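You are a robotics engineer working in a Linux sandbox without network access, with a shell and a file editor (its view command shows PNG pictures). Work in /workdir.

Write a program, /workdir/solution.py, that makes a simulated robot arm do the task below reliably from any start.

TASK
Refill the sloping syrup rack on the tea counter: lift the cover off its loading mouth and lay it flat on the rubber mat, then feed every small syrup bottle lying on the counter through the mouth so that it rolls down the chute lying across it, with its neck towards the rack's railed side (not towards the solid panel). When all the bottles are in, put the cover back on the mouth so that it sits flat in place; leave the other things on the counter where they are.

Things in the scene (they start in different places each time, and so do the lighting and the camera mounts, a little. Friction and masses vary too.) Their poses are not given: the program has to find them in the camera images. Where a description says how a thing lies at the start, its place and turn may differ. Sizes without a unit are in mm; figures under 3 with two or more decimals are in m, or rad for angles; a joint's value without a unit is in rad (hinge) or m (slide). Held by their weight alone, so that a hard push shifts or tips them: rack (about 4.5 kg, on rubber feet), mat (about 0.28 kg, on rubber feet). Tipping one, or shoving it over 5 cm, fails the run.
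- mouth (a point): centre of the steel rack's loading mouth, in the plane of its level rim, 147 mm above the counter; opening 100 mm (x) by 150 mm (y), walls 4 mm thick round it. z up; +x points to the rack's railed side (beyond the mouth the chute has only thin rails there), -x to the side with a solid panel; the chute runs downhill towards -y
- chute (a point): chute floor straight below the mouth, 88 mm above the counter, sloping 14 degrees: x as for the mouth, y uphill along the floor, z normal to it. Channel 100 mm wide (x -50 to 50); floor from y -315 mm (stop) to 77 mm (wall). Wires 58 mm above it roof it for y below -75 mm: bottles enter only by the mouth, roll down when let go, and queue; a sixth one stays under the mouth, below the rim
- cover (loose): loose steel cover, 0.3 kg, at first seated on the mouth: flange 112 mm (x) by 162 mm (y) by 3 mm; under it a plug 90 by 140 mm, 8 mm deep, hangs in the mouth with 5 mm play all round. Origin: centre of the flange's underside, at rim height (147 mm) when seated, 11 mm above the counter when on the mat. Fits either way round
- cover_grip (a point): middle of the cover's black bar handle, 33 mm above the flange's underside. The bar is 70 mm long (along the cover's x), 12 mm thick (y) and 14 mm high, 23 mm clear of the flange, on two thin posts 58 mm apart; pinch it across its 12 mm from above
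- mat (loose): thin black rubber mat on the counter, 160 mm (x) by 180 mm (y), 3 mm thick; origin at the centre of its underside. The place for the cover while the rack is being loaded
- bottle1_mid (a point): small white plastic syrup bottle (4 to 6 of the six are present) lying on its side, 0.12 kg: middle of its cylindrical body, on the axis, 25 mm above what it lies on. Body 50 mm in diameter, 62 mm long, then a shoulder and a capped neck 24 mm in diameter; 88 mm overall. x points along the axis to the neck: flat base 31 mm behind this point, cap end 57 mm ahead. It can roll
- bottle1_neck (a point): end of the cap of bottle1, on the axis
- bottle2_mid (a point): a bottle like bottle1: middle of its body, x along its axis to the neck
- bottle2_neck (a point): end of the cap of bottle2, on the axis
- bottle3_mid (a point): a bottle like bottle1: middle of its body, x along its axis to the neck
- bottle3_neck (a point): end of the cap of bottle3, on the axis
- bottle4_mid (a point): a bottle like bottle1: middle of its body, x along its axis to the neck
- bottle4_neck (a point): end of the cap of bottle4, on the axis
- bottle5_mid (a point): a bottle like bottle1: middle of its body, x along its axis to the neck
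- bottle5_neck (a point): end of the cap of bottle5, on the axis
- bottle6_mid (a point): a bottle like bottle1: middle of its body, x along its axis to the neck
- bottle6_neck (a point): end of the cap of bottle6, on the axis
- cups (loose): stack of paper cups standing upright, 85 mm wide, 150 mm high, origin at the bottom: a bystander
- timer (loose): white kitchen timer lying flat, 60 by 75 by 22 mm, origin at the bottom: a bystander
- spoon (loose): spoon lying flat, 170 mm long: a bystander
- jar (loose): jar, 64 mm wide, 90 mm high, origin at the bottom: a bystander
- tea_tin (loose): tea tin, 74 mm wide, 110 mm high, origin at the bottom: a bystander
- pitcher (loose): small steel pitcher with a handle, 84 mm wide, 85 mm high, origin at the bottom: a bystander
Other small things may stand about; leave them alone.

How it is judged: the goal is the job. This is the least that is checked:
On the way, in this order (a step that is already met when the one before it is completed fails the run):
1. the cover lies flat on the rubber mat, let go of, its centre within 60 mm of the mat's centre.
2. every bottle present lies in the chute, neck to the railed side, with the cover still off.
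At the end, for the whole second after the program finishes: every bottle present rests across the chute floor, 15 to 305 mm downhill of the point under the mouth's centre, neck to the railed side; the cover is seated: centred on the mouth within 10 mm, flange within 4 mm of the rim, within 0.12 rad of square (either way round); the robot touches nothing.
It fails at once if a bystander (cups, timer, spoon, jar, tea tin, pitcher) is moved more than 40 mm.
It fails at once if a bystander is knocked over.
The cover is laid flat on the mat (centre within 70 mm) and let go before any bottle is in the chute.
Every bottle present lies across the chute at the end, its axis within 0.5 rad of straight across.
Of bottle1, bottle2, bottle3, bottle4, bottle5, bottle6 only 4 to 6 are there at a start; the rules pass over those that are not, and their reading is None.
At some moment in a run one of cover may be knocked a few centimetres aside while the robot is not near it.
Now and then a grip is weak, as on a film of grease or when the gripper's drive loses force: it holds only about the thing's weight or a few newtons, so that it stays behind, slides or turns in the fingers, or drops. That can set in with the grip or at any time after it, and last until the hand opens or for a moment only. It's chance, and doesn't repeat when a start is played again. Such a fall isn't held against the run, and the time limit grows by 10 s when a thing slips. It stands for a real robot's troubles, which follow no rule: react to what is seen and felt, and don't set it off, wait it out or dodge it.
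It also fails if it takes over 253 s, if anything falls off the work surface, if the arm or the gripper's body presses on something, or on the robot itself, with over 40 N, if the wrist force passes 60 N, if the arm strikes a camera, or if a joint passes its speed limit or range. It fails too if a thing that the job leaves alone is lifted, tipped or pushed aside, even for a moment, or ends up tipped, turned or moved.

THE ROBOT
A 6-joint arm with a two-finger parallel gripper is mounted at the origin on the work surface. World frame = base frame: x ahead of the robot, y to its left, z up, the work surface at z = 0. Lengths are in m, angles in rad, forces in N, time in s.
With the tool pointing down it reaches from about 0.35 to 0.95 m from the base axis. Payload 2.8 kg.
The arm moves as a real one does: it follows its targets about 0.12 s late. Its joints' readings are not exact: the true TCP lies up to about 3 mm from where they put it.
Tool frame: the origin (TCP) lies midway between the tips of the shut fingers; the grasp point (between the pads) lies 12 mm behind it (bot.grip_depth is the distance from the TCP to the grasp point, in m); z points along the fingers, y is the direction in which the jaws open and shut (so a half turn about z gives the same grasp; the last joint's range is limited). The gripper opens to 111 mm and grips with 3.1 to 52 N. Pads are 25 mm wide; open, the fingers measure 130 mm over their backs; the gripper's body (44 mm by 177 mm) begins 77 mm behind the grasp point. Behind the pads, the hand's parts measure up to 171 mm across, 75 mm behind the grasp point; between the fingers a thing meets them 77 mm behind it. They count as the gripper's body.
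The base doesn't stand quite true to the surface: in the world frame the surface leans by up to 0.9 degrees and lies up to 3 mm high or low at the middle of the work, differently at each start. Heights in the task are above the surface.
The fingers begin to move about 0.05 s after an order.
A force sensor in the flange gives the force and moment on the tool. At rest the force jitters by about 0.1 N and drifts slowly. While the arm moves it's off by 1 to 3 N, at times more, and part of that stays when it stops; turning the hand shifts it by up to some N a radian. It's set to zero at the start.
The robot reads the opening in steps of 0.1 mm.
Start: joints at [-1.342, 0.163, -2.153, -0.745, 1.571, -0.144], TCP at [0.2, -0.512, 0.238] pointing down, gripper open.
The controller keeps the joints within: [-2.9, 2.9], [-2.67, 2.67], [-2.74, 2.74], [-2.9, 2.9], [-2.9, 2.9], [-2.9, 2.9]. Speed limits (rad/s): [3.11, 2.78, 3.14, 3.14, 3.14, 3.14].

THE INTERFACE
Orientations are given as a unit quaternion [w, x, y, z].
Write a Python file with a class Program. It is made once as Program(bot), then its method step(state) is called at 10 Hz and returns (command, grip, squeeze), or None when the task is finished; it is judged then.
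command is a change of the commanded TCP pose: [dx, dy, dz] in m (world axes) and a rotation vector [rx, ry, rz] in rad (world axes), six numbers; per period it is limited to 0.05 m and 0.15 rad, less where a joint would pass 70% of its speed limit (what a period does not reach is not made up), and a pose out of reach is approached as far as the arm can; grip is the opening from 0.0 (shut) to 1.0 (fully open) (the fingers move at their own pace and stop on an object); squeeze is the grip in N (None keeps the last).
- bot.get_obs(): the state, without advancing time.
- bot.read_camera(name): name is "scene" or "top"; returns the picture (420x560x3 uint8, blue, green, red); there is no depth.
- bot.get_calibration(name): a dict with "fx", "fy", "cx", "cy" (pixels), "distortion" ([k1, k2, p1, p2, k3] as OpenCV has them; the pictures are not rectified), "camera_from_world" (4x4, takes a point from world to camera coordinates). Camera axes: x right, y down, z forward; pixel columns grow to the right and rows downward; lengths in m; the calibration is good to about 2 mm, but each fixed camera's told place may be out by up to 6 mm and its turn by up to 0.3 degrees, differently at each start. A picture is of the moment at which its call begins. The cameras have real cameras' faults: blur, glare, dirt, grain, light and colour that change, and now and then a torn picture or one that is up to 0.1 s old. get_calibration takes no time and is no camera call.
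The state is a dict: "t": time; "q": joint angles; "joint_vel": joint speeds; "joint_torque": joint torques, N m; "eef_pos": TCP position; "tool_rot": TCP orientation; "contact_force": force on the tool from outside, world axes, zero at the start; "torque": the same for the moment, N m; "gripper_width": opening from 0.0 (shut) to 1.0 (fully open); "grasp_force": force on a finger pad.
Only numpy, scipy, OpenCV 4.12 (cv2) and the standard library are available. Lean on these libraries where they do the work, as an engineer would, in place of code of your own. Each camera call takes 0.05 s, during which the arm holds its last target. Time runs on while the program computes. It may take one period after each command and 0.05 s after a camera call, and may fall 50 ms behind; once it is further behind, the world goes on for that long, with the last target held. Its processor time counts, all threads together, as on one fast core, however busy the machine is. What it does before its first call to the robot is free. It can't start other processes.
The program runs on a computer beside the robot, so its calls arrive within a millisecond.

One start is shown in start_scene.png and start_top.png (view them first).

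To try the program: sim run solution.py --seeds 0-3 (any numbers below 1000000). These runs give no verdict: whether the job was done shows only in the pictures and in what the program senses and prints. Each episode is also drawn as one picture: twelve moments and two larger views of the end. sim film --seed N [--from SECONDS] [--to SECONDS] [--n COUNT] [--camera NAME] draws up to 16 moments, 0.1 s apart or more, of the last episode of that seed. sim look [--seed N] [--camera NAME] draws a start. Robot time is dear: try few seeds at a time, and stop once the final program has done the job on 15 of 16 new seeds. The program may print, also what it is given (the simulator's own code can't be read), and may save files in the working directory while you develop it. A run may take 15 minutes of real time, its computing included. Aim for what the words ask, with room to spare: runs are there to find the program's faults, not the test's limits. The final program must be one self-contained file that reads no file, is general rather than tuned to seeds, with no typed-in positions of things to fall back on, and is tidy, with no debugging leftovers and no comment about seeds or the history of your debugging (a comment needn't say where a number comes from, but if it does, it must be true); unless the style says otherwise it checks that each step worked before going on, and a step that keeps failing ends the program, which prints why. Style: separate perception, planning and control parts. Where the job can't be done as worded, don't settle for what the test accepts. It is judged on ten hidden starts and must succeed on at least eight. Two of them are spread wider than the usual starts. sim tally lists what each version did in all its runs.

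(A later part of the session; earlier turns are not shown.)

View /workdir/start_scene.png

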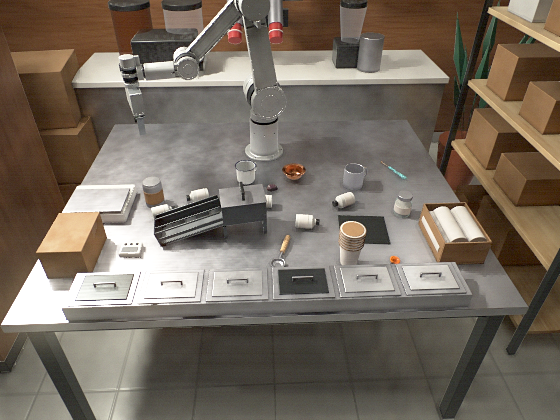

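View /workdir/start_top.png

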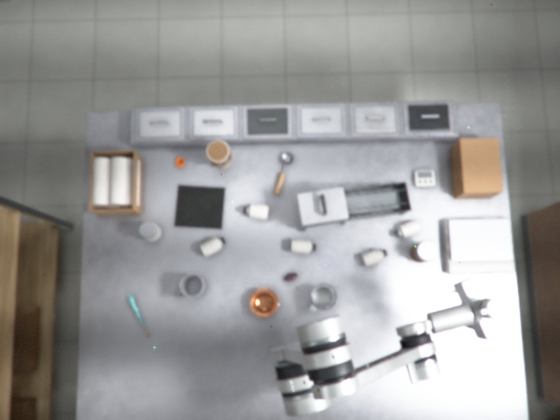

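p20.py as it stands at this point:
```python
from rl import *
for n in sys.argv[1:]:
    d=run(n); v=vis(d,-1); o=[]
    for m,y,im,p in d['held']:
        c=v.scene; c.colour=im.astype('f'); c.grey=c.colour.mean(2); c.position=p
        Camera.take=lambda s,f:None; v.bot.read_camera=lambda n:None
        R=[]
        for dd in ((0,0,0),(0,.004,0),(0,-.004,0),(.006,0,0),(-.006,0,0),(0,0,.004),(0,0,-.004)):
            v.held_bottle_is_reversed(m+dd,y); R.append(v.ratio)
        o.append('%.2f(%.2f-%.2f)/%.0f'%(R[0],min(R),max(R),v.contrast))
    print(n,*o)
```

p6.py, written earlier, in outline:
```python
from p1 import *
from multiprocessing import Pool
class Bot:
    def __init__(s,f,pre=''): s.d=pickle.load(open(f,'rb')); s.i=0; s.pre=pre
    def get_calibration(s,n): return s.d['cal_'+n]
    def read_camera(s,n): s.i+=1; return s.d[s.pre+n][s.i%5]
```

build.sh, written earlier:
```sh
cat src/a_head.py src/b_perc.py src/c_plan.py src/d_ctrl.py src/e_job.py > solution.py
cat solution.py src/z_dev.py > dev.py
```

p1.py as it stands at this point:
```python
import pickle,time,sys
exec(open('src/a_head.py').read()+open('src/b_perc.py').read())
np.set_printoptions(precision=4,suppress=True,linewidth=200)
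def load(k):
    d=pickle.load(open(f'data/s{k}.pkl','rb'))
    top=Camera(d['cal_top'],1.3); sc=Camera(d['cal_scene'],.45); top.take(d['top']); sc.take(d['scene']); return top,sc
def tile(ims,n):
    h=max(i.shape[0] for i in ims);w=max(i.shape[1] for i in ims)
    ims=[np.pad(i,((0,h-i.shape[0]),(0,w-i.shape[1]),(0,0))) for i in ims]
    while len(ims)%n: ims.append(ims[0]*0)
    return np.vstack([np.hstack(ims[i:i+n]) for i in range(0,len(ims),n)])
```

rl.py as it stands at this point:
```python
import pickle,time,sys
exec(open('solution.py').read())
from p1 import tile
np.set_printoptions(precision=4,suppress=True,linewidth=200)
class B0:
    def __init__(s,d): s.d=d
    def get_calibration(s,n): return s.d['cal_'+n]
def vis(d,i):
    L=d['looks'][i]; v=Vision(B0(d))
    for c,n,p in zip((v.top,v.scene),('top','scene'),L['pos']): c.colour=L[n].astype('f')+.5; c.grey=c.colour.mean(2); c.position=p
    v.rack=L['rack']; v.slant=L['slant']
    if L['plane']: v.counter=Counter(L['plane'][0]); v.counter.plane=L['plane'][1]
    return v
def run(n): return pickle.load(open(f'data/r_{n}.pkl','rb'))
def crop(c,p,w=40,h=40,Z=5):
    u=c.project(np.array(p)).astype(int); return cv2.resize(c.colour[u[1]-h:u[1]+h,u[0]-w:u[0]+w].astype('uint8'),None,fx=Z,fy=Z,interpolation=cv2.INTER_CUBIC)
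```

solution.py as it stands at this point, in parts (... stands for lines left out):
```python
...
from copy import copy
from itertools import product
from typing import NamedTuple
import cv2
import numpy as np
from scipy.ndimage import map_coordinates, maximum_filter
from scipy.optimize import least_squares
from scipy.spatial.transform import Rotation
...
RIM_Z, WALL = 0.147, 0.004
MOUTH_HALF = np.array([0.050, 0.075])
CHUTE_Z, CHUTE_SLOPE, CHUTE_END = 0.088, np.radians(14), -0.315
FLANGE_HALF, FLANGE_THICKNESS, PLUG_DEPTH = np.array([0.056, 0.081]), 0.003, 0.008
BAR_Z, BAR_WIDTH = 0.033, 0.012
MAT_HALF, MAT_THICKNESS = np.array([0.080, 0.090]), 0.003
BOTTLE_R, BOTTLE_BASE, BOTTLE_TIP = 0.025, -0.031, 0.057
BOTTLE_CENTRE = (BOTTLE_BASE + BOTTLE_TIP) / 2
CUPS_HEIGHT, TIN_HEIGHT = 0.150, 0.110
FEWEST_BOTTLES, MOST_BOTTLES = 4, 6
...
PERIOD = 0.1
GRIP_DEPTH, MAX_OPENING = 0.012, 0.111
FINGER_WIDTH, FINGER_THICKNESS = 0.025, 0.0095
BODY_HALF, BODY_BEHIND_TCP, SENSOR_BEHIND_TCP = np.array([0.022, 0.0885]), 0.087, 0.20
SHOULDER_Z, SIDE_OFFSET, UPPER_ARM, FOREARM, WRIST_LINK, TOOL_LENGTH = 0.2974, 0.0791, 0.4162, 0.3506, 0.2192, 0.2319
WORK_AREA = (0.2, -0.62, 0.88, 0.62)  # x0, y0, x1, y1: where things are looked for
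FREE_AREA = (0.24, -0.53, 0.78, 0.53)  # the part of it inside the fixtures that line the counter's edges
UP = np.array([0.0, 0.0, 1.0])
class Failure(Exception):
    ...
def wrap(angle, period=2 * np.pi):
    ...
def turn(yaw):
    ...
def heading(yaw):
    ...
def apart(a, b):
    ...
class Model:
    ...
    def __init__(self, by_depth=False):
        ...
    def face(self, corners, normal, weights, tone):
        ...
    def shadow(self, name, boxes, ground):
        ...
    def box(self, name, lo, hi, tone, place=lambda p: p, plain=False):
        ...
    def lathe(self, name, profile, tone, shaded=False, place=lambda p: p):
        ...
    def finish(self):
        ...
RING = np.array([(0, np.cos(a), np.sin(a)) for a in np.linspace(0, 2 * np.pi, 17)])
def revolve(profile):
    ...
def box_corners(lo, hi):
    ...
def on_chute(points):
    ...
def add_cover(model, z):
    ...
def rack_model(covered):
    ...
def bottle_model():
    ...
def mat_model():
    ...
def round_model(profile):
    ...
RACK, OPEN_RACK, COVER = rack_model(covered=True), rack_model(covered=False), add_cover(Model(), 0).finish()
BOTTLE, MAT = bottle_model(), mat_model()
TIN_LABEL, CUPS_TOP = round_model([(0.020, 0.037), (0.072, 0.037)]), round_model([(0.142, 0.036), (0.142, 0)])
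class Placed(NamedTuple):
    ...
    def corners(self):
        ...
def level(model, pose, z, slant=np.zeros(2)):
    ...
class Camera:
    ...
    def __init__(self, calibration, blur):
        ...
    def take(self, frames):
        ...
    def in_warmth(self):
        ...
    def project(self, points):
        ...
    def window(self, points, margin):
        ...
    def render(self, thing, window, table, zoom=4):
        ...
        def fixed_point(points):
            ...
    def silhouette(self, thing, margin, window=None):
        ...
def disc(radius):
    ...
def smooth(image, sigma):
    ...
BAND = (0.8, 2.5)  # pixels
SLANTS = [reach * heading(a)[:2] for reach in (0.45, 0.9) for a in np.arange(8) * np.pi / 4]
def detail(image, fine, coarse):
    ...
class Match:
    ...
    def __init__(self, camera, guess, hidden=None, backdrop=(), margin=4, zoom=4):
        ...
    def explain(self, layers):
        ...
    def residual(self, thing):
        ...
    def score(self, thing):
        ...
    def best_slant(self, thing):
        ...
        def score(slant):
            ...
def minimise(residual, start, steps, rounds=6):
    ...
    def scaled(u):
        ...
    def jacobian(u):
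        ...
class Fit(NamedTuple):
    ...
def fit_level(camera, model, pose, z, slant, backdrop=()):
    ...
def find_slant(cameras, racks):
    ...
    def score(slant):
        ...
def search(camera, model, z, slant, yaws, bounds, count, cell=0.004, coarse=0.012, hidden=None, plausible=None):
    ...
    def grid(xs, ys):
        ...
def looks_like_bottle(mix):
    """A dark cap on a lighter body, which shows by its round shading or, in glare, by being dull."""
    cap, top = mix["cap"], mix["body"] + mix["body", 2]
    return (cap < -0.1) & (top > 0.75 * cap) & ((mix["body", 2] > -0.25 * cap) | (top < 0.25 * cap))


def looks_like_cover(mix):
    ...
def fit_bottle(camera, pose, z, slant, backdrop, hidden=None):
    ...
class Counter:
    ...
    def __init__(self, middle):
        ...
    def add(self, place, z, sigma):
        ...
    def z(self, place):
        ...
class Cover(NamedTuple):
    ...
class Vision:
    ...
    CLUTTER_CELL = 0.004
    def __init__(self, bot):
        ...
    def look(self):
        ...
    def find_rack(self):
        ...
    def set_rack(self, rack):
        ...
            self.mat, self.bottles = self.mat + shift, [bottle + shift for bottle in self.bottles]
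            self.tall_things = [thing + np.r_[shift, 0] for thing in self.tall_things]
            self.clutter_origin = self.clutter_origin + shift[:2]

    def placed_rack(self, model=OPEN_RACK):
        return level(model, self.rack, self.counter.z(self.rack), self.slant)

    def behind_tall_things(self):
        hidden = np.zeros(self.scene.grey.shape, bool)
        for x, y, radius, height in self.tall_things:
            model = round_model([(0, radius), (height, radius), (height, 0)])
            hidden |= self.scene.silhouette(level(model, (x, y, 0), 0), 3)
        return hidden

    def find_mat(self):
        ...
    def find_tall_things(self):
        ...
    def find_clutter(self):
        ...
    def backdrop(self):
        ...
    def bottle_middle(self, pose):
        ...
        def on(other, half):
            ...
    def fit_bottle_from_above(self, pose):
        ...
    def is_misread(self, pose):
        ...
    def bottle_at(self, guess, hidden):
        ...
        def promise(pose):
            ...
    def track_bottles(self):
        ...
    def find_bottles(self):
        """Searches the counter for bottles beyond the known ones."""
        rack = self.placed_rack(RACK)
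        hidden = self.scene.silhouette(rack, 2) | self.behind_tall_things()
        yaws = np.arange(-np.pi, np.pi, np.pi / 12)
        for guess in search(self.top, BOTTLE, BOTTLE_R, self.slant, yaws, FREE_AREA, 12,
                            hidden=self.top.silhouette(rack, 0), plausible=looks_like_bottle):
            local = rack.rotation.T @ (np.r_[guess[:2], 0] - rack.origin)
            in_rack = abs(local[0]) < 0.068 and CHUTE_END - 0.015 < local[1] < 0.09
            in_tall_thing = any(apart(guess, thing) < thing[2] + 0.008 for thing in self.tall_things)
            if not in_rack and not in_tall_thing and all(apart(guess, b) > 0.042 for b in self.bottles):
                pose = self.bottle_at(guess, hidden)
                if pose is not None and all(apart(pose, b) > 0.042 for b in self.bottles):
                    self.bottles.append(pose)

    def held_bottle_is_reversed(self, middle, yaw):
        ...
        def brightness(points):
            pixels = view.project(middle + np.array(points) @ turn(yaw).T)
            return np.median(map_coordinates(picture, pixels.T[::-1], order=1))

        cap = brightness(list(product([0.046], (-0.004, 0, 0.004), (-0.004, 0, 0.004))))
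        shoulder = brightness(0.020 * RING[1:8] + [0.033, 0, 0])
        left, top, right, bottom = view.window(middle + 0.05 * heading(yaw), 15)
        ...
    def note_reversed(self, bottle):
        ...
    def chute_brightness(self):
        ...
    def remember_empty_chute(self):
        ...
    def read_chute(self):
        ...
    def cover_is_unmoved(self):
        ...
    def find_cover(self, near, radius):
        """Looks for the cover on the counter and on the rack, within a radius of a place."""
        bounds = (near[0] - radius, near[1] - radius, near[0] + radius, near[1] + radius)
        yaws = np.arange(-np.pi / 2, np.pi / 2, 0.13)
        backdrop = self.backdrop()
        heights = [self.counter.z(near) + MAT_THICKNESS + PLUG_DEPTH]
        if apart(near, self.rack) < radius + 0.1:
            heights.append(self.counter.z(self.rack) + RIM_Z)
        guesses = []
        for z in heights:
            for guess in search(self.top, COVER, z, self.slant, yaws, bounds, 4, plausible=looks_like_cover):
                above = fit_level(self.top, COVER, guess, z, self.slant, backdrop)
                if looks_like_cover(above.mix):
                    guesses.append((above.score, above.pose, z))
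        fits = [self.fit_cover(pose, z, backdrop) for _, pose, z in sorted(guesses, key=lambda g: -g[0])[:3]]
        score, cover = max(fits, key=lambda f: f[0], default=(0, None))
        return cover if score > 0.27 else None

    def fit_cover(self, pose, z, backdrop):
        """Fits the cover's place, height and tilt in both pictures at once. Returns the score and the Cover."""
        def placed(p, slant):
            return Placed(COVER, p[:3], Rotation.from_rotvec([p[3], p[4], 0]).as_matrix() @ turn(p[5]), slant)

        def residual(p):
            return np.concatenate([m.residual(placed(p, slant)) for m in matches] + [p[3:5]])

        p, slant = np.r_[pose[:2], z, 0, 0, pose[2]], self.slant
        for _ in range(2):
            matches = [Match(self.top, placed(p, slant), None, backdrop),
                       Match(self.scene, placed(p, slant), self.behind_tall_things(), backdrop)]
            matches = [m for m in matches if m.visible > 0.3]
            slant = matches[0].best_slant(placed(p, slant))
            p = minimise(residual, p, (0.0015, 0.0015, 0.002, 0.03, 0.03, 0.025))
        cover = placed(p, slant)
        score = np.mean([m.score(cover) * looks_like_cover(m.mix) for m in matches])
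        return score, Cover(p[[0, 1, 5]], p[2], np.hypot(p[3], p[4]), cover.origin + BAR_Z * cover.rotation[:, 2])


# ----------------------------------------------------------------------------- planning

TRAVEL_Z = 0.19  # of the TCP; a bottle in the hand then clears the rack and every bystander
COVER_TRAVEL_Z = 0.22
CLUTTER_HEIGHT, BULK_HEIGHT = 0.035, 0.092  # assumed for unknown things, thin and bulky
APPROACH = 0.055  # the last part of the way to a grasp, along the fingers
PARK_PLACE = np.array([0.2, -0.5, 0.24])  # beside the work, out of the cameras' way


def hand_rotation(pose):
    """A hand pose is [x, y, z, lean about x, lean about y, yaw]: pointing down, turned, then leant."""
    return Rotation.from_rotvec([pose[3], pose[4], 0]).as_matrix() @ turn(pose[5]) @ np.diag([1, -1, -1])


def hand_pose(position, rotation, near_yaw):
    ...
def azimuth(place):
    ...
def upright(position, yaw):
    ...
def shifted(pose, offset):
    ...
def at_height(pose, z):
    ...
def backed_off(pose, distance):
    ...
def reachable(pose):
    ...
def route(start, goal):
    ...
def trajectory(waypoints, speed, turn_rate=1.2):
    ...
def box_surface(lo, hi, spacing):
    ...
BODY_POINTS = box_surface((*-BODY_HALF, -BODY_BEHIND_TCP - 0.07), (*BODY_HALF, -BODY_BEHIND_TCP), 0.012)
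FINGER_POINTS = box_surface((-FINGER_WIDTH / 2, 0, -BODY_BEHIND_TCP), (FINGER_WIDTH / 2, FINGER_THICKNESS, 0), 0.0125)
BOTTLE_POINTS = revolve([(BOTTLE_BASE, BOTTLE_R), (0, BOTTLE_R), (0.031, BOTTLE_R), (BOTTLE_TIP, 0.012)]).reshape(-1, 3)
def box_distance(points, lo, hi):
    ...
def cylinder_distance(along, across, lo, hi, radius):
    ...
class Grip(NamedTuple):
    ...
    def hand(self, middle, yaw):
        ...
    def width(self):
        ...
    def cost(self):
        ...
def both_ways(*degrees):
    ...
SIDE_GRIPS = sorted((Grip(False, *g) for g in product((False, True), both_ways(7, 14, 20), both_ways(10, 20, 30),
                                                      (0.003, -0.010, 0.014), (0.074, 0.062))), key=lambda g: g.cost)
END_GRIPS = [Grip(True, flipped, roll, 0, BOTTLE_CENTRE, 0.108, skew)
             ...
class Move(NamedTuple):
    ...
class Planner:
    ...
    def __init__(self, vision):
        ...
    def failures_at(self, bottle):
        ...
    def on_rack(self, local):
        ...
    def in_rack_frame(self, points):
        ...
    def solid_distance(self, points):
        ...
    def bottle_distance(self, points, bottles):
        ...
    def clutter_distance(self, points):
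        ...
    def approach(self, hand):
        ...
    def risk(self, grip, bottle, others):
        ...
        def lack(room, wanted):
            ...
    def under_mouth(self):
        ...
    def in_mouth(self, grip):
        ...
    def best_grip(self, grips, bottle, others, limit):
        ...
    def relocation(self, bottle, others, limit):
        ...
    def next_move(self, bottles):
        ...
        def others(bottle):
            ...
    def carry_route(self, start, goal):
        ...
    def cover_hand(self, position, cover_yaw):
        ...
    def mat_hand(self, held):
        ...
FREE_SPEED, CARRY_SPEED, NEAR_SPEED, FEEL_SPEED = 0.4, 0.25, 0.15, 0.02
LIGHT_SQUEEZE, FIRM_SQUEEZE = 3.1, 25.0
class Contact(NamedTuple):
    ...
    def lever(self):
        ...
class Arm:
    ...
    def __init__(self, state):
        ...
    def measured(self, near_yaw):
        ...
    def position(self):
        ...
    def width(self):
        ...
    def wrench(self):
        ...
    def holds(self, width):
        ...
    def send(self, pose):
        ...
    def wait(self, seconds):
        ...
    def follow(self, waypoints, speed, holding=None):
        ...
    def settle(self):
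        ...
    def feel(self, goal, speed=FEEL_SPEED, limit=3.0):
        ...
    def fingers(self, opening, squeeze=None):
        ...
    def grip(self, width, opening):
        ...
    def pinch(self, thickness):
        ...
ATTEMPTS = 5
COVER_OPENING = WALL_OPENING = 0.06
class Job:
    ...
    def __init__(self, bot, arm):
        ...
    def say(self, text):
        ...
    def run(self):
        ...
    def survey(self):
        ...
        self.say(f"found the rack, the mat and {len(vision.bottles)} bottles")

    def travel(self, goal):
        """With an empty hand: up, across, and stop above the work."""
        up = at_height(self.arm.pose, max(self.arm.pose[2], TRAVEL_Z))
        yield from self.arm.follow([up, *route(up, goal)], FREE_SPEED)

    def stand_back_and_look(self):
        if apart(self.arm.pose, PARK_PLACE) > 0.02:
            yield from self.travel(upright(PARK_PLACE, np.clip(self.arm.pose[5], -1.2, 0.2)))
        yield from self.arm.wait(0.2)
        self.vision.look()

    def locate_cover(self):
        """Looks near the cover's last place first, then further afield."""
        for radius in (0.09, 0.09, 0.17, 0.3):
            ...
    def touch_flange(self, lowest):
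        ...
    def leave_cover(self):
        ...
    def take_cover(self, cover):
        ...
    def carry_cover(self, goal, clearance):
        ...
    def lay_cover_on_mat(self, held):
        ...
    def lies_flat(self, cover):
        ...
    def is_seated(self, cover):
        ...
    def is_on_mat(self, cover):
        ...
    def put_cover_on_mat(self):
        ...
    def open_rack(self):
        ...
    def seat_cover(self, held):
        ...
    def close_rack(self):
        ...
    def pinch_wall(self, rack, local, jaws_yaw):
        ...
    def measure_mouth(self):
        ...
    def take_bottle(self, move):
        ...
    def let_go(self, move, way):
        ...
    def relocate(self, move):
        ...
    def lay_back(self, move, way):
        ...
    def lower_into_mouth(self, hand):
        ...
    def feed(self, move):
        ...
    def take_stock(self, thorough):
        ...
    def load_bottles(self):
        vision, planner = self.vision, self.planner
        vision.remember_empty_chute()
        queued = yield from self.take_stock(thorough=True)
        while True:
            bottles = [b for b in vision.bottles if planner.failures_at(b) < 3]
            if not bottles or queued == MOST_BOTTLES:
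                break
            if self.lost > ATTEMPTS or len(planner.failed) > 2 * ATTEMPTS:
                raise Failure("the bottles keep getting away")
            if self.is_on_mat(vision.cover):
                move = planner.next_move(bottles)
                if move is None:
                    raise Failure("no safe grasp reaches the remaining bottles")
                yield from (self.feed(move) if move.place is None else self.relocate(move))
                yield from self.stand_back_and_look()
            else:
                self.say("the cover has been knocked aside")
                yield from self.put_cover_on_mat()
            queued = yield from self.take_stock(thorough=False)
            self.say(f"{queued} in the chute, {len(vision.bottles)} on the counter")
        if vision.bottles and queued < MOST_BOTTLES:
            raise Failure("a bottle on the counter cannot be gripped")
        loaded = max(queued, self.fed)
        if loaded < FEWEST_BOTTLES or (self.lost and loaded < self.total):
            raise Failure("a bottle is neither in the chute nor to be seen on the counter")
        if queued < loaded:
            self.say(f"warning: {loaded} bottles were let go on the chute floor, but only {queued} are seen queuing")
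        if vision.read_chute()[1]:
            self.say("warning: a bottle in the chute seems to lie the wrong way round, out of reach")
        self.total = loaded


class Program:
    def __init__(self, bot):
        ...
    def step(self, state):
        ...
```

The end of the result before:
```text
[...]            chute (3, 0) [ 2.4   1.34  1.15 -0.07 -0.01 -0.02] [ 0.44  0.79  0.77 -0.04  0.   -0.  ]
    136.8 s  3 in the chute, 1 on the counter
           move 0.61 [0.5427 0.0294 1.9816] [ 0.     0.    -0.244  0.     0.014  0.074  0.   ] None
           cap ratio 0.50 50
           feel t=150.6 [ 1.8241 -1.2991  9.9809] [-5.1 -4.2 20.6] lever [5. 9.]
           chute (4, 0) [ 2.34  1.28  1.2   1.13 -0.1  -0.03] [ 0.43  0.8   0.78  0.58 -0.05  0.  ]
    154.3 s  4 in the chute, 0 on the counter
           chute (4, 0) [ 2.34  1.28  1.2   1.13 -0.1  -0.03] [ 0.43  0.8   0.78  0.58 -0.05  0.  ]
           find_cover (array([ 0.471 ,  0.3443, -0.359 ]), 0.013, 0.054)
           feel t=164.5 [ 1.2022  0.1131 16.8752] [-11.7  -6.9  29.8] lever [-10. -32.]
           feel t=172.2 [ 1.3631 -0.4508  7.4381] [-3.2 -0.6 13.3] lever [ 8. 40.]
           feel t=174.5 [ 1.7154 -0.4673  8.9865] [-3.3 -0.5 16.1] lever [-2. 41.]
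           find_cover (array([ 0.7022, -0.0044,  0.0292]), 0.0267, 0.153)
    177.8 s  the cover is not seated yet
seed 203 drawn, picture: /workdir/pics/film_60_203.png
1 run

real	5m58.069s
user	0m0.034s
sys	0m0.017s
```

```bash
cd /workdir && export OMP_NUM_THREADS=1 && cat > p21.py <<'E'
from rl import *
def full(n,i):
    d=run(n); v0=vis(d,0); v=vis(d,i)
    v0.find_rack(); v0.find_mat(); v0.find_tall_things(); sh=v.top.position-v0.top.position if i else 0; v.mat=v0.mat+sh; v.tall_things=v0.tall_things
    return v if i else v0
if __name__=='__main__':
  v=full('4308',-1)
  fc=v.fit_cover
  def f(p,z,b):
    r=fc(p,z,b); print(p,z,'top %.2f'%fit_level(v.top,COVER,p,z,v.slant,b).score,r); return r
  v.fit_cover=f; v.find_cover(v.rack,.09)
  a=np.hstack([crop(c,np.r_[v.rack[:2],.1],60,50,6) for c in (v.top,v.scene)])
  for i in (0,1,2):
    v=full('4933',i); fb=v.fit_bottle_from_above; ba=v.bottle_at
    def g(guess,h):
        r=ba(guess,h); print('  guess',guess,r); return r
    def f2(p):
        r=fb(p); q=r or fit_bottle(v.top,p,.025,v.slant,v.backdrop()); print('        ',bool(r),q.pose,round(q.score,2),np.array(list(q.mix.values())).round(2)); return r
    v.bottle_at=g
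    if i==1: v.fit_bottle_from_above=f2
    v.find_bottles(); print(len(v.bottles))
    if i==1: b=crop(v.top,(.5,-.1,0),120,60,6)
  cv2.imwrite('data/g.png',np.vstack([a,b]))
E
python p21.py
```

View /workdir/data/g.png

```text
[0.6752 0.0067 0.0436] 0.15011196338785576 top 0.86 (np.float64(0.4197299265652814), Cover(pose=array([0.6749, 0.0076, 0.0613]), z=np.float64(0.1515103456504944), tilt=np.float64(0.01072251088975745), bar=array([0.6752, 0.0076, 0.1845])))
[ 0.7091  0.     -0.0105] 0.014111963387855775 top 0.53 (np.float64(0.42325548027850074), Cover(pose=array([ 0.7023, -0.0046,  0.0267]), z=np.float64(0.026187594260044533), tilt=np.float64(0.16451418068681), bar=array([0.7037, 0.0006, 0.0587])))
[0.6703 0.0951 0.0653] 0.15011196338785576 top 0.28 (np.float64(0.14592085765172802), Cover(pose=array([0.6705, 0.0969, 0.032 ]), z=np.float64(0.1571406417015272), tilt=np.float64(0.04706513413901824), bar=array([0.6714, 0.0957, 0.1901])))
  guess [ 0.432  -0.102  -1.5708] [ 0.4329 -0.1007 -1.5863]
  guess [ 0.476  -0.226  -0.7854] [ 0.4775 -0.2251 -0.795 ]
  guess [ 0.54  -0.39  -1.309] [ 0.5471 -0.3869 -1.4656]
  guess [ 0.476   0.042  -0.2618] [ 0.4721  0.0388 -0.1735]
  guess [0.524  0.166  0.2618] [0.5187 0.169  0.1388]
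  guess [ 0.444  -0.386   1.5708] None
  guess [ 0.28  -0.086  0.   ] None
  guess [0.668  0.394  1.8326] None
  guess [ 0.58    0.422  -2.8798] None
  guess [ 0.248 -0.086  0.   ] None
  guess [ 0.352  0.05  -2.618] None
  guess [ 0.324   0.386  -0.2618] None
5
         True [ 0.479  -0.2233 -0.8189] 0.91 [-0.17 -0.14 -0.11 -0.13  0.51  0.01 -0.51]
         False [ 0.4826 -0.2276  2.3109] 0.77 [-0.32 -0.1  -0.    0.09  0.42  0.02 -0.09]
  guess [ 0.48   -0.226  -0.7854] [ 0.479  -0.2233 -0.8189]
         True [ 0.5497 -0.3861 -1.4041] 0.88 [-0.14 -0.1  -0.11 -0.29  0.68  0.03 -0.43]
         False [ 0.5481 -0.3883  1.7461] 0.75 [-0.21  0.03 -0.23  0.1   0.57  0.04 -0.03]
  guess [ 0.544 -0.386 -1.309] [ 0.5497 -0.3861 -1.4041]
         True [ 0.4373 -0.1    -1.5951] 0.93 [-0.13 -0.14 -0.15 -0.24  0.52 -0.02 -0.5 ]
         True [ 0.4369 -0.1077  1.5489] 0.73 [-0.31 -0.1   0.07  0.16  0.45  0.08 -0.12]
  guess [ 0.436  -0.102  -1.5708] [ 0.4373 -0.1    -1.5951]
         True [ 0.4771  0.0398 -0.1707] 0.91 [-0.12 -0.1  -0.21 -0.16  0.49 -0.02 -0.46]
         True [0.4834 0.0366 2.9137] 0.78 [-0.28 -0.16  0.2   0.08  0.49  0.07 -0.18]
  guess [ 0.48    0.042  -0.2618] [ 0.4771  0.0398 -0.1707]
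         True [0.5213 0.1677 0.1597] 0.95 [-0.31 -0.19 -0.25 -0.    0.71 -0.04 -0.47]
         False [0.5243 0.1686 3.2848] 0.8 [-0.31 -0.21 -0.02  0.02  0.68  0.07 -0.04]
  guess [0.528  0.166  0.2618] [0.5213 0.1677 0.1597]
         True [ 0.4444 -0.3833  1.4469] 0.8 [-0.18  0.1  -0.12 -0.18  0.15  0.03 -0.58]
         False [ 0.4437 -0.3738  4.6691] 0.71 [-0.36  0.03  0.2   0.22  0.18 -0.06 -0.09]
  guess [ 0.448  -0.382   1.5708] [ 0.4444 -0.3833  1.4469]
         False [0.5499 0.3539 1.9112] 0.1 [-0.24  0.34 -0.34 -0.16 -1.28 -0.06 -0.85]
         False [0.5419 0.3809 4.9402] 0.54 [-0.42  0.89 -1.11  0.26 -1.83 -0.15 -1.16]
  guess [0.548  0.362  1.8326] None
         True [ 0.2655 -0.0993  1.6297] 0.64 [-0.24 -0.31  0.19 -0.14  0.47  0.42 -0.12]
         False [ 0.2714 -0.0839  4.8183] 0.58 [-0.12 -0.49 -0.17 -0.14  0.92 -0.07  0.13]
  guess [ 0.272  -0.098   1.5708] None
         False [ 0.2511 -0.085  -0.0028] 0.56 [-0.22 -0.03 -0.2   0.21  0.31  0.41 -0.24]
         True [ 0.2567 -0.088   3.3216] 0.61 [-0.29 -0.12 -0.22 -0.27  0.23 -0.45 -0.25]
  guess [ 0.248 -0.086  0.   ] None
         False [ 0.6704  0.3311 -1.237 ] 0.48 [-0.28 -1.27  0.66 -0.57  0.82 -0.02 -0.48]
         False [0.6591 0.326  1.7027] 0.47 [-0.2  -0.52 -0.67 -0.2   0.03  0.04 -0.59]
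  guess [ 0.672  0.334 -1.309] None
         False [ 0.3006  0.0445 -0.7671] 0.74 [-0.04  0.06 -0.39 -0.09 -0.27 -0.26 -0.19]
         False [0.3065 0.0431 2.4416] 0.5 [-0.32  0.17 -0.09 -0.   -0.38  0.24  0.02]
  guess [ 0.296   0.05   -0.7854] None
         False [ 0.7148  0.3372 -1.321 ] 0.52 [-0.2  -1.33  0.58  0.42  1.25 -0.1  -0.15]
         False [0.7167 0.331  1.8541] 0.44 [-0.42 -1.14  0.3  -0.45  1.05 -0.06 -0.36]
  guess [ 0.716  0.322 -1.309] None
6
  guess [ 0.48   -0.226  -0.7854] [ 0.4789 -0.2239 -0.8053]
  guess [ 0.544 -0.386 -1.309] [ 0.5497 -0.3864 -1.4022]
  guess [ 0.48    0.042  -0.2618] [ 0.4772  0.0396 -0.168 ]
  guess [0.528  0.166  0.2618] [0.5217 0.1683 0.1466]
  guess [ 0.448  -0.382   1.5708] [ 0.4445 -0.3837  1.4545]
  guess [ 0.648   0.418  -2.8798] None
  guess [ 0.272  -0.098   1.5708] None
  guess [ 0.248 -0.086  0.   ] None
  guess [ 0.636  0.454 -2.618] None
  guess [0.704  0.342  0.5236] None
  guess [ 0.44  -0.294 -1.309] None
  guess [ 0.296   0.05   -0.7854] None
5
```

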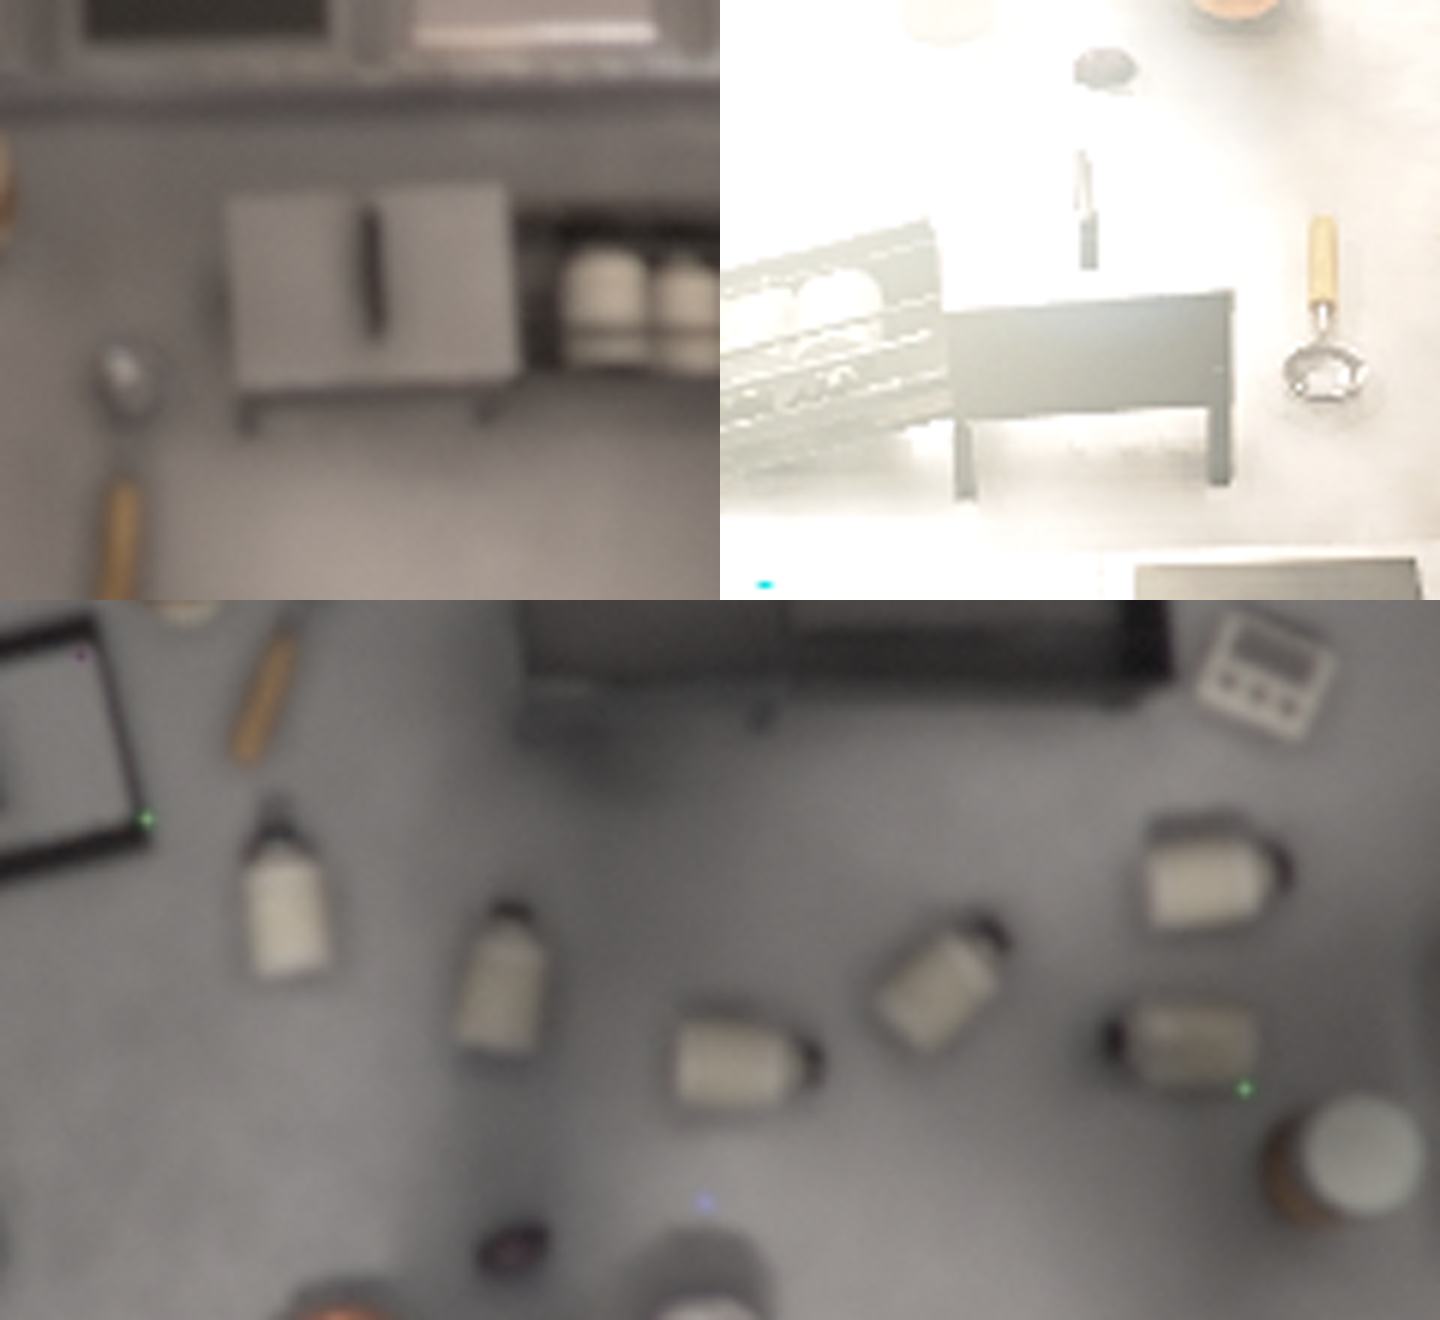

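```bash
cd /workdir && export OMP_NUM_THREADS=1 && cat > ed.py <<'E'
def sub(f,pairs):
    s=open(f).read()
    for a,b in pairs:
        assert s.count(a)==1,(f,a,s.count(a))
        s=s.replace(a,b)
    open(f,'w').write(s)
E
python - <<'E'
from ed import sub
sub('src/b_perc.py',[
('(mix["body", 2] > -0.25 * cap)','(mix["body", 2] > -0.1 * cap)'),
("    def behind_tall_things(self):",'''    def is_over_rack(self, place, margin):
        x, y, _ = (np.r_[place[:2], 0] - np.r_[self.rack[:2], 0]) @ turn(self.rack[2])
        half_x, half_y = MOUTH_HALF + WALL + margin
        return abs(x) < half_x and CHUTE_END - margin < y < half_y

    def behind_tall_things(self):'''),
("""            local = rack.rotation.T @ (np.r_[guess[:2], 0] - rack.origin)
            in_rack = abs(local[0]) < 0.068 and CHUTE_END - 0.015 < local[1] < 0.09
""","""            in_rack = self.is_over_rack(guess, 0.014)
"""),
("""        heights = [self.counter.z(near) + MAT_THICKNESS + PLUG_DEPTH]
        if apart(near, self.rack) < radius + 0.1:
            heights.append(self.counter.z(self.rack) + RIM_Z)
        guesses = []
        for z in heights:
            for guess in search(self.top, COVER, z, self.slant, yaws, bounds, 4, plausible=looks_like_cover):
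                above = fit_level(self.top, COVER, guess, z, self.slant, backdrop)
                if looks_like_cover(above.mix):
                    guesses.append((above.score, above.pose, z))
""","""        guesses = []
        for on_rack in (False, True) if self.is_over_rack(near, radius + 0.03) else (False,):
            z = self.counter.z(near) + (RIM_Z if on_rack else MAT_THICKNESS + PLUG_DEPTH)
            for guess in search(self.top, COVER, z, self.slant, yaws, bounds, 4, plausible=looks_like_cover):
                if self.is_over_rack(guess, 0.03) == on_rack:
                    above = fit_level(self.top, COVER, guess, z, self.slant, backdrop)
                    if looks_like_cover(above.mix):
                        guesses.append((above.score, above.pose, z))
"""),
("[p[3:5]])","[p[3:5], [2 * (p[2] - z)]])"),
("""        score = np.mean([m.score(cover) * looks_like_cover(m.mix) for m in matches])
""","""        score = np.average([m.score(cover) * looks_like_cover(m.mix) for m in matches], weights=(2, 1)[:len(matches)])
"""),
("""            return np.median(map_coordinates(picture, pixels.T[::-1], order=1))

        cap = brightness(list(product([0.046], (-0.004, 0, 0.004), (-0.004, 0, 0.004))))
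        shoulder = brightness(0.020 * RING[1:8] + [0.033, 0, 0])
""","""            return map_coordinates(picture, pixels.T[::-1], order=1)

        cap = np.percentile(brightness(list(product([0.046], (-0.004, 0, 0.004), (-0.004, 0, 0.004)))), 20)
        shoulder = np.median(brightness(0.020 * RING[1:8] + [0.033, 0, 0]))
"""),
])
sub('src/c_plan.py',[("PARK_PLACE = np.array([0.2, -0.5, 0.24])  # beside the work, out of the cameras' way\n","PARK_RIGHT, PARK_LEFT = np.array([0.2, -0.5, 0.24]), np.array([0.2, 0.5, 0.24])  # out of the cameras' way\n")])
sub('src/e_job.py',[
("""    def stand_back_and_look(self):
        if apart(self.arm.pose, PARK_PLACE) > 0.02:
            yield from self.travel(upright(PARK_PLACE, np.clip(self.arm.pose[5], -1.2, 0.2)))
""","""    def stand_back_and_look(self, place=PARK_RIGHT):
        if apart(self.arm.pose, place) > 0.02:
            twist = np.clip(self.arm.pose[5] - azimuth(place), -1.3, 1.3)
            yield from self.travel(upright(place, azimuth(place) + twist))
"""),
("""            self.say(f"{queued} in the chute, {len(vision.bottles)} on the counter")
""","""            if not vision.bottles and queued < MOST_BOTTLES:
                yield from self.stand_back_and_look(PARK_LEFT)  # the arm's shadow may hide a bottle
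                queued = yield from self.take_stock(thorough=True)
            self.say(f"{queued} in the chute, {len(vision.bottles)} on the counter")
"""),
])
E
sh build.sh; sed -i "s/exec(open('solution.py').read())/exec(open('dev.py').read().split('import pickle as _pk')[0])/" rl.py; python p20.py 4308 9134 5683 4095 4933 4904
cat > p22.py <<'E'
from p21 import *
from p6 import Bot
from multiprocessing import Pool
def one(a):
    if isinstance(a,int):
        v=Vision(Bot(f'data/s{a}.pkl')); v.look(); v.find_rack(); v.find_mat(); v.find_tall_things()
    else: v=full(*a)
    S=[]; fb=v.fit_bottle_from_above
    def f(p):
        r=fb(p)
        if r: S.append(r)
        return r
    v.fit_bottle_from_above=f; v.find_bottles()
    rest=[(round(r.score,2),r.pose[:2].round(2).tolist()) for r in S if r.score>.66 and all(apart(r.pose,b)>.03 for b in v.bottles)]
    weak=[(round(max(r.score for r in S if apart(r.pose,b)<.002),2),b[:2].round(2).tolist()) for b in v.bottles]; weak=[w for w in weak if w[0]<.82]
    fc=v.fit_cover; C=[]
    def g(*k): r=fc(*k); C.append(round(r[0],2)); return r
    v.fit_cover=g; c=v.find_cover(v.rack,.09)
    return f'{a} n={len(v.bottles)} weak {weak} rejected {rest} cover {C} '+(f'{apart(c.pose,v.rack):.3f} {wrap(c.pose[2]-v.rack[2],np.pi):.2f} {c.z-v.counter.z(v.rack):.3f} {c.tilt:.2f}' if c else 'none')
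if __name__=='__main__':
  R=['0566','4095','8410','4308','5683','9134','4933','4904']
  print('\n'.join(Pool(4).map(one,list(range(46))+[(n,i) for n in R for i in (0,2,-1)])).replace('np.float64',''))
E
python p22.py
```

```text
4308 0.75(0.64-0.92)/38 0.25(0.25-0.27)/48 0.74(0.68-0.78)/76 0.26(0.26-0.28)/48 0.36(0.29-0.57)/46
9134 1.00(1.00-1.00)/210 0.23(0.22-0.26)/209 0.22(0.18-0.30)/209 0.20(0.18-0.26)/209 0.20(0.20-0.24)/209 0.26(0.19-0.32)/210
5683 0.14(0.14-0.17)/215 0.14(0.12-0.16)/211 0.18(0.14-0.21)/216 0.18(0.11-0.21)/216 0.16(0.13-0.20)/215
4095 0.19(0.18-0.24)/80 0.20(0.18-0.30)/83 0.12(0.11-0.16)/76 0.13(0.13-0.16)/81 0.19(0.19-0.20)/76 0.18(0.17-0.19)/76
4933 0.18(0.16-0.25)/95 0.21(0.19-0.25)/96 0.25(0.21-0.27)/91 0.18(0.17-0.21)/88 0.26(0.26-0.31)/93 0.24(0.21-0.32)/92
4904 0.16(0.16-0.19)/217 0.24(0.21-0.27)/217 0.15(0.14-0.17)/217 0.16(0.16-0.19)/218
0 n=4 weak [] rejected [] cover [(0.57), (-0.03), (-0.11)] 0.001 0.02 0.147 0.03
1 n=6 weak [] rejected [((0.67), [0.68, 0.26])] cover [(0.41), (0.09), (-0.19)] 0.001 -0.01 0.145 0.05
2 n=5 weak [] rejected [] cover [(0.45), (-0.02), (0.07)] 0.000 -0.00 0.144 0.07
3 n=4 weak [] rejected [] cover [(0.56), (0.05), (0.06)] 0.000 -0.01 0.146 0.03
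4 n=4 weak [] rejected [] cover [(0.58), (-0.0), (-0.13)] 0.000 -0.01 0.145 0.04
5 n=6 weak [] rejected [] cover [(0.71), (-0.08), (-0.15)] 0.001 0.01 0.146 0.03
6 n=6 weak [] rejected [((0.67), [0.52, 0.15])] cover [(0.48), (0.08), (-0.12)] 0.000 0.02 0.150 0.11
7 n=4 weak [] rejected [] cover [(0.65), (0.01), (-0.35)] 0.001 -0.00 0.147 0.01
8 n=6 weak [] rejected [] cover [(0.72), (0.03), (-0.03)] 0.000 0.00 0.145 0.02
9 n=5 weak [] rejected [] cover [(0.57), (-0.1), (0.0)] 0.001 0.02 0.146 0.02
10 n=4 weak [] rejected [((0.73), [0.3, 0.05])] cover [(0.54), (0.2), (-0.16)] 0.001 0.02 0.144 0.08
11 n=5 weak [] rejected [] cover [(0.68), (0.09), (-0.29)] 0.000 -0.00 0.147 0.02
12 n=5 weak [] rejected [] cover [(0.66), (-0.18), (-0.46)] 0.001 -0.01 0.145 0.04
13 n=4 weak [] rejected [] cover [(0.59), (-0.14), (-0.44)] 0.000 0.01 0.145 0.03
14 n=5 weak [] rejected [] cover [(0.5), (-0.01), (-0.18)] 0.001 -0.02 0.146 0.04
15 n=5 weak [] rejected [] cover [(0.62), (-0.28), (-0.3)] 0.000 -0.00 0.145 0.05
16 n=5 weak [] rejected [] cover [(0.4), (-0.15), (-0.4)] 0.001 0.00 0.146 0.04
17 n=6 weak [] rejected [] cover [(0.6), (-0.09), (-0.03)] 0.000 0.01 0.145 0.02
18 n=5 weak [] rejected [] cover [(0.64), (-0.4), (-0.66)] 0.001 0.01 0.143 0.05
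19 n=4 weak [] rejected [] cover [(0.66), (-0.07), (-0.25)] 0.001 0.02 0.146 0.02
20 n=4 weak [] rejected [((0.69), [0.49, -0.52])] cover [(0.78), (0.16), (-0.18)] 0.000 0.01 0.146 0.03
21 n=6 weak [] rejected [] cover [(0.64), (0.22), (0.2)] 0.000 0.00 0.146 0.08
22 n=6 weak [] rejected [] cover [(0.58), (0.05), (-0.53)] 0.001 0.02 0.146 0.02
23 n=6 weak [] rejected [] cover [(0.57), (-0.1), (0.26)] 0.003 -0.02 0.152 0.07
24 n=4 weak [] rejected [((0.68), [0.3, 0.04])] cover [(0.55), (-0.05), (-0.5)] 0.001 0.01 0.145 0.07
25 n=6 weak [] rejected [] cover [(0.6), (-0.22), (-0.4)] 0.001 0.01 0.146 0.04
26 n=4 weak [] rejected [((0.66), [0.37, 0.36])] cover [(0.63), (0.21), (-0.1)] 0.001 0.00 0.146 0.04
27 n=4 weak [] rejected [] cover [(0.58), (-0.03), (-0.38)] 0.001 0.02 0.145 0.07
28 n=4 weak [] rejected [] cover [(0.62), (-0.48), (-0.41)] 0.001 0.01 0.146 0.02
29 n=5 weak [] rejected [((0.66), [0.64, -0.42])] cover [(0.63), (0.33), (-0.0)] 0.000 0.02 0.146 0.03
30 n=4 weak [] rejected [] cover [(0.63), (-0.0), (-0.55)] 0.002 -0.01 0.148 0.03
31 n=4 weak [] rejected [] cover [(0.68), (-0.01), (-0.11)] 0.001 0.01 0.145 0.03
32 n=4 weak [] rejected [] cover [(0.7), (0.08), (0.06)] 0.000 -0.01 0.146 0.03
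33 n=5 weak [((0.81), [0.53, 0.29]), ((0.76), [0.56, 0.18])] rejected [((0.68), [0.28, -0.07])] cover [(0.5), (-0.16), (-0.13)] 0.001 0.01 0.145 0.02
34 n=6 weak [] rejected [] cover [(0.56), (0.19), (-0.19)] 0.000 0.01 0.145 0.04
35 n=5 weak [] rejected [((0.69), [0.72, 0.39])] cover [(0.46), (0.19), (-0.06)] 0.001 0.00 0.145 0.05
36 n=4 weak [] rejected [] cover [(0.57), (0.26), (-0.08)] 0.000 -0.01 0.145 0.03
37 n=6 weak [] rejected [] cover [(0.5), (0.02), (-0.19)] 0.001 0.01 0.146 0.04
38 n=4 weak [] rejected [] cover [(0.7), (0.16), (-0.2)] 0.000 -0.01 0.146 0.03
39 n=4 weak [] rejected [] cover [(0.68), (-0.28), (-0.62)] 0.001 0.01 0.145 0.04
40 n=6 weak [] rejected [] cover [(0.55), (0.03), (-0.2)] 0.001 -0.01 0.147 0.07
41 n=5 weak [] rejected [] cover [(0.64), (0.06), (-0.12)] 0.000 0.00 0.145 0.02
42 n=6 weak [] rejected [] cover [(0.63), (0.19), (-0.21)] 0.000 0.02 0.147 0.01
43 n=5 weak [] rejected [] cover [(0.55), (-0.0), (-0.25)] 0.001 0.02 0.147 0.01
44 n=5 weak [] rejected [] cover [(0.53), (0.08), (-0.19)] 0.001 0.01 0.146 0.03
45 n=4 weak [] rejected [] cover [(0.67), (0.3), (-0.1)] 0.000 0.02 0.146 0.02
('0566', 0) n=4 weak [] rejected [] cover [(0.66), (0.08), (-0.08)] 0.001 -0.02 0.146 0.06
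('0566', 2) n=3 weak [] rejected [] cover [(-0.07), (-0.15), (-0.36)] none
('0566', -1) n=2 weak [] rejected [] cover [(-0.08), (-0.14), (-0.23)] none
('4095', 0) n=6 weak [] rejected [] cover [(0.6), (0.0), (-0.25)] 0.000 0.01 0.145 0.03
('4095', 2) n=6 weak [] rejected [] cover [(0.09), (0.02), (-0.1)] none
('4095', -1) n=0 weak [] rejected [] cover [(0.47), (-0.05), (-0.13)] 0.001 0.00 0.146 0.03
('8410', 0) n=5 weak [] rejected [((0.7), [0.33, 0.05])] cover [(0.61), (-0.01), (-0.17)] 0.001 0.01 0.146 0.03
('8410', 2) n=5 weak [] rejected [((0.68), [0.32, 0.06]), ((0.74), [0.3, 0.04])] cover [(0.13), (-0.04), (-0.05)] none
('8410', -1) n=0 weak [] rejected [((0.72), [0.32, 0.06]), ((0.72), [0.3, 0.05])] cover [(0.53), (-0.08), (-0.04)] 0.002 -0.00 0.145 0.05
('4308', 0) n=4 weak [] rejected [((0.71), [0.29, 0.04]), ((0.69), [0.32, 0.06])] cover [(0.69), (0.18), (-0.01)] 0.001 0.02 0.148 0.03
('4308', 2) n=4 weak [((0.8), [0.43, -0.45])] rejected [((0.71), [0.29, 0.03])] cover [(-0.25), (0.19), (0.05)] none
('4308', -1) n=0 weak [] rejected [((0.68), [0.33, 0.06]), ((0.7), [0.29, 0.03])] cover [(0.56), (0.2), (-0.04)] 0.002 0.02 0.148 0.01
('5683', 0) n=5 weak [] rejected [((0.68), [0.68, -0.42])] cover [(0.59), (0.0), (0.03)] 0.001 -0.01 0.149 0.07
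('5683', 2) n=5 weak [] rejected [((0.69), [0.68, -0.41])] cover [(0.05), (-0.17), (-0.32)] none
('5683', -1) n=0 weak [] rejected [((0.68), [0.68, -0.41])] cover [(0.48), (0.0), (0.07)] 0.001 -0.00 0.145 0.04
('9134', 0) n=6 weak [((0.81), [0.49, 0.06])] rejected [] cover [(0.64), (-0.31)] 0.001 -0.01 0.146 0.06
('9134', 2) n=6 weak [] rejected [] cover [(0.0), (-0.24), (-0.45)] none
('9134', -1) n=0 weak [] rejected [] cover [(-0.07), (-0.09), (-0.51)] none
('4933', 0) n=6 weak [((0.81), [0.44, -0.38])] rejected [((0.66), [0.28, -0.09])] cover [(0.72), (0.26), (-0.17)] 0.000 0.01 0.146 0.04
('4933', 2) n=5 weak [] rejected [] cover [(0.18), (-0.2), (-0.19)] none
('4933', -1) n=0 weak [] rejected [] cover [(0.69), (0.17), (-0.33)] 0.003 0.01 0.144 0.07
('4904', 0) n=4 weak [] rejected [] cover [(0.64), (0.27), (0.18)] 0.001 -0.00 0.147 0.05
('4904', 2) n=4 weak [] rejected [((0.77), [0.53, 0.19])] cover [(0.11), (-0.16), (0.13)] none
('4904', -1) n=0 weak [] rejected [((0.78), [0.53, 0.19])] cover [(0.69), (0.23), (-0.09)] 0.002 0.00 0.145 0.01
```

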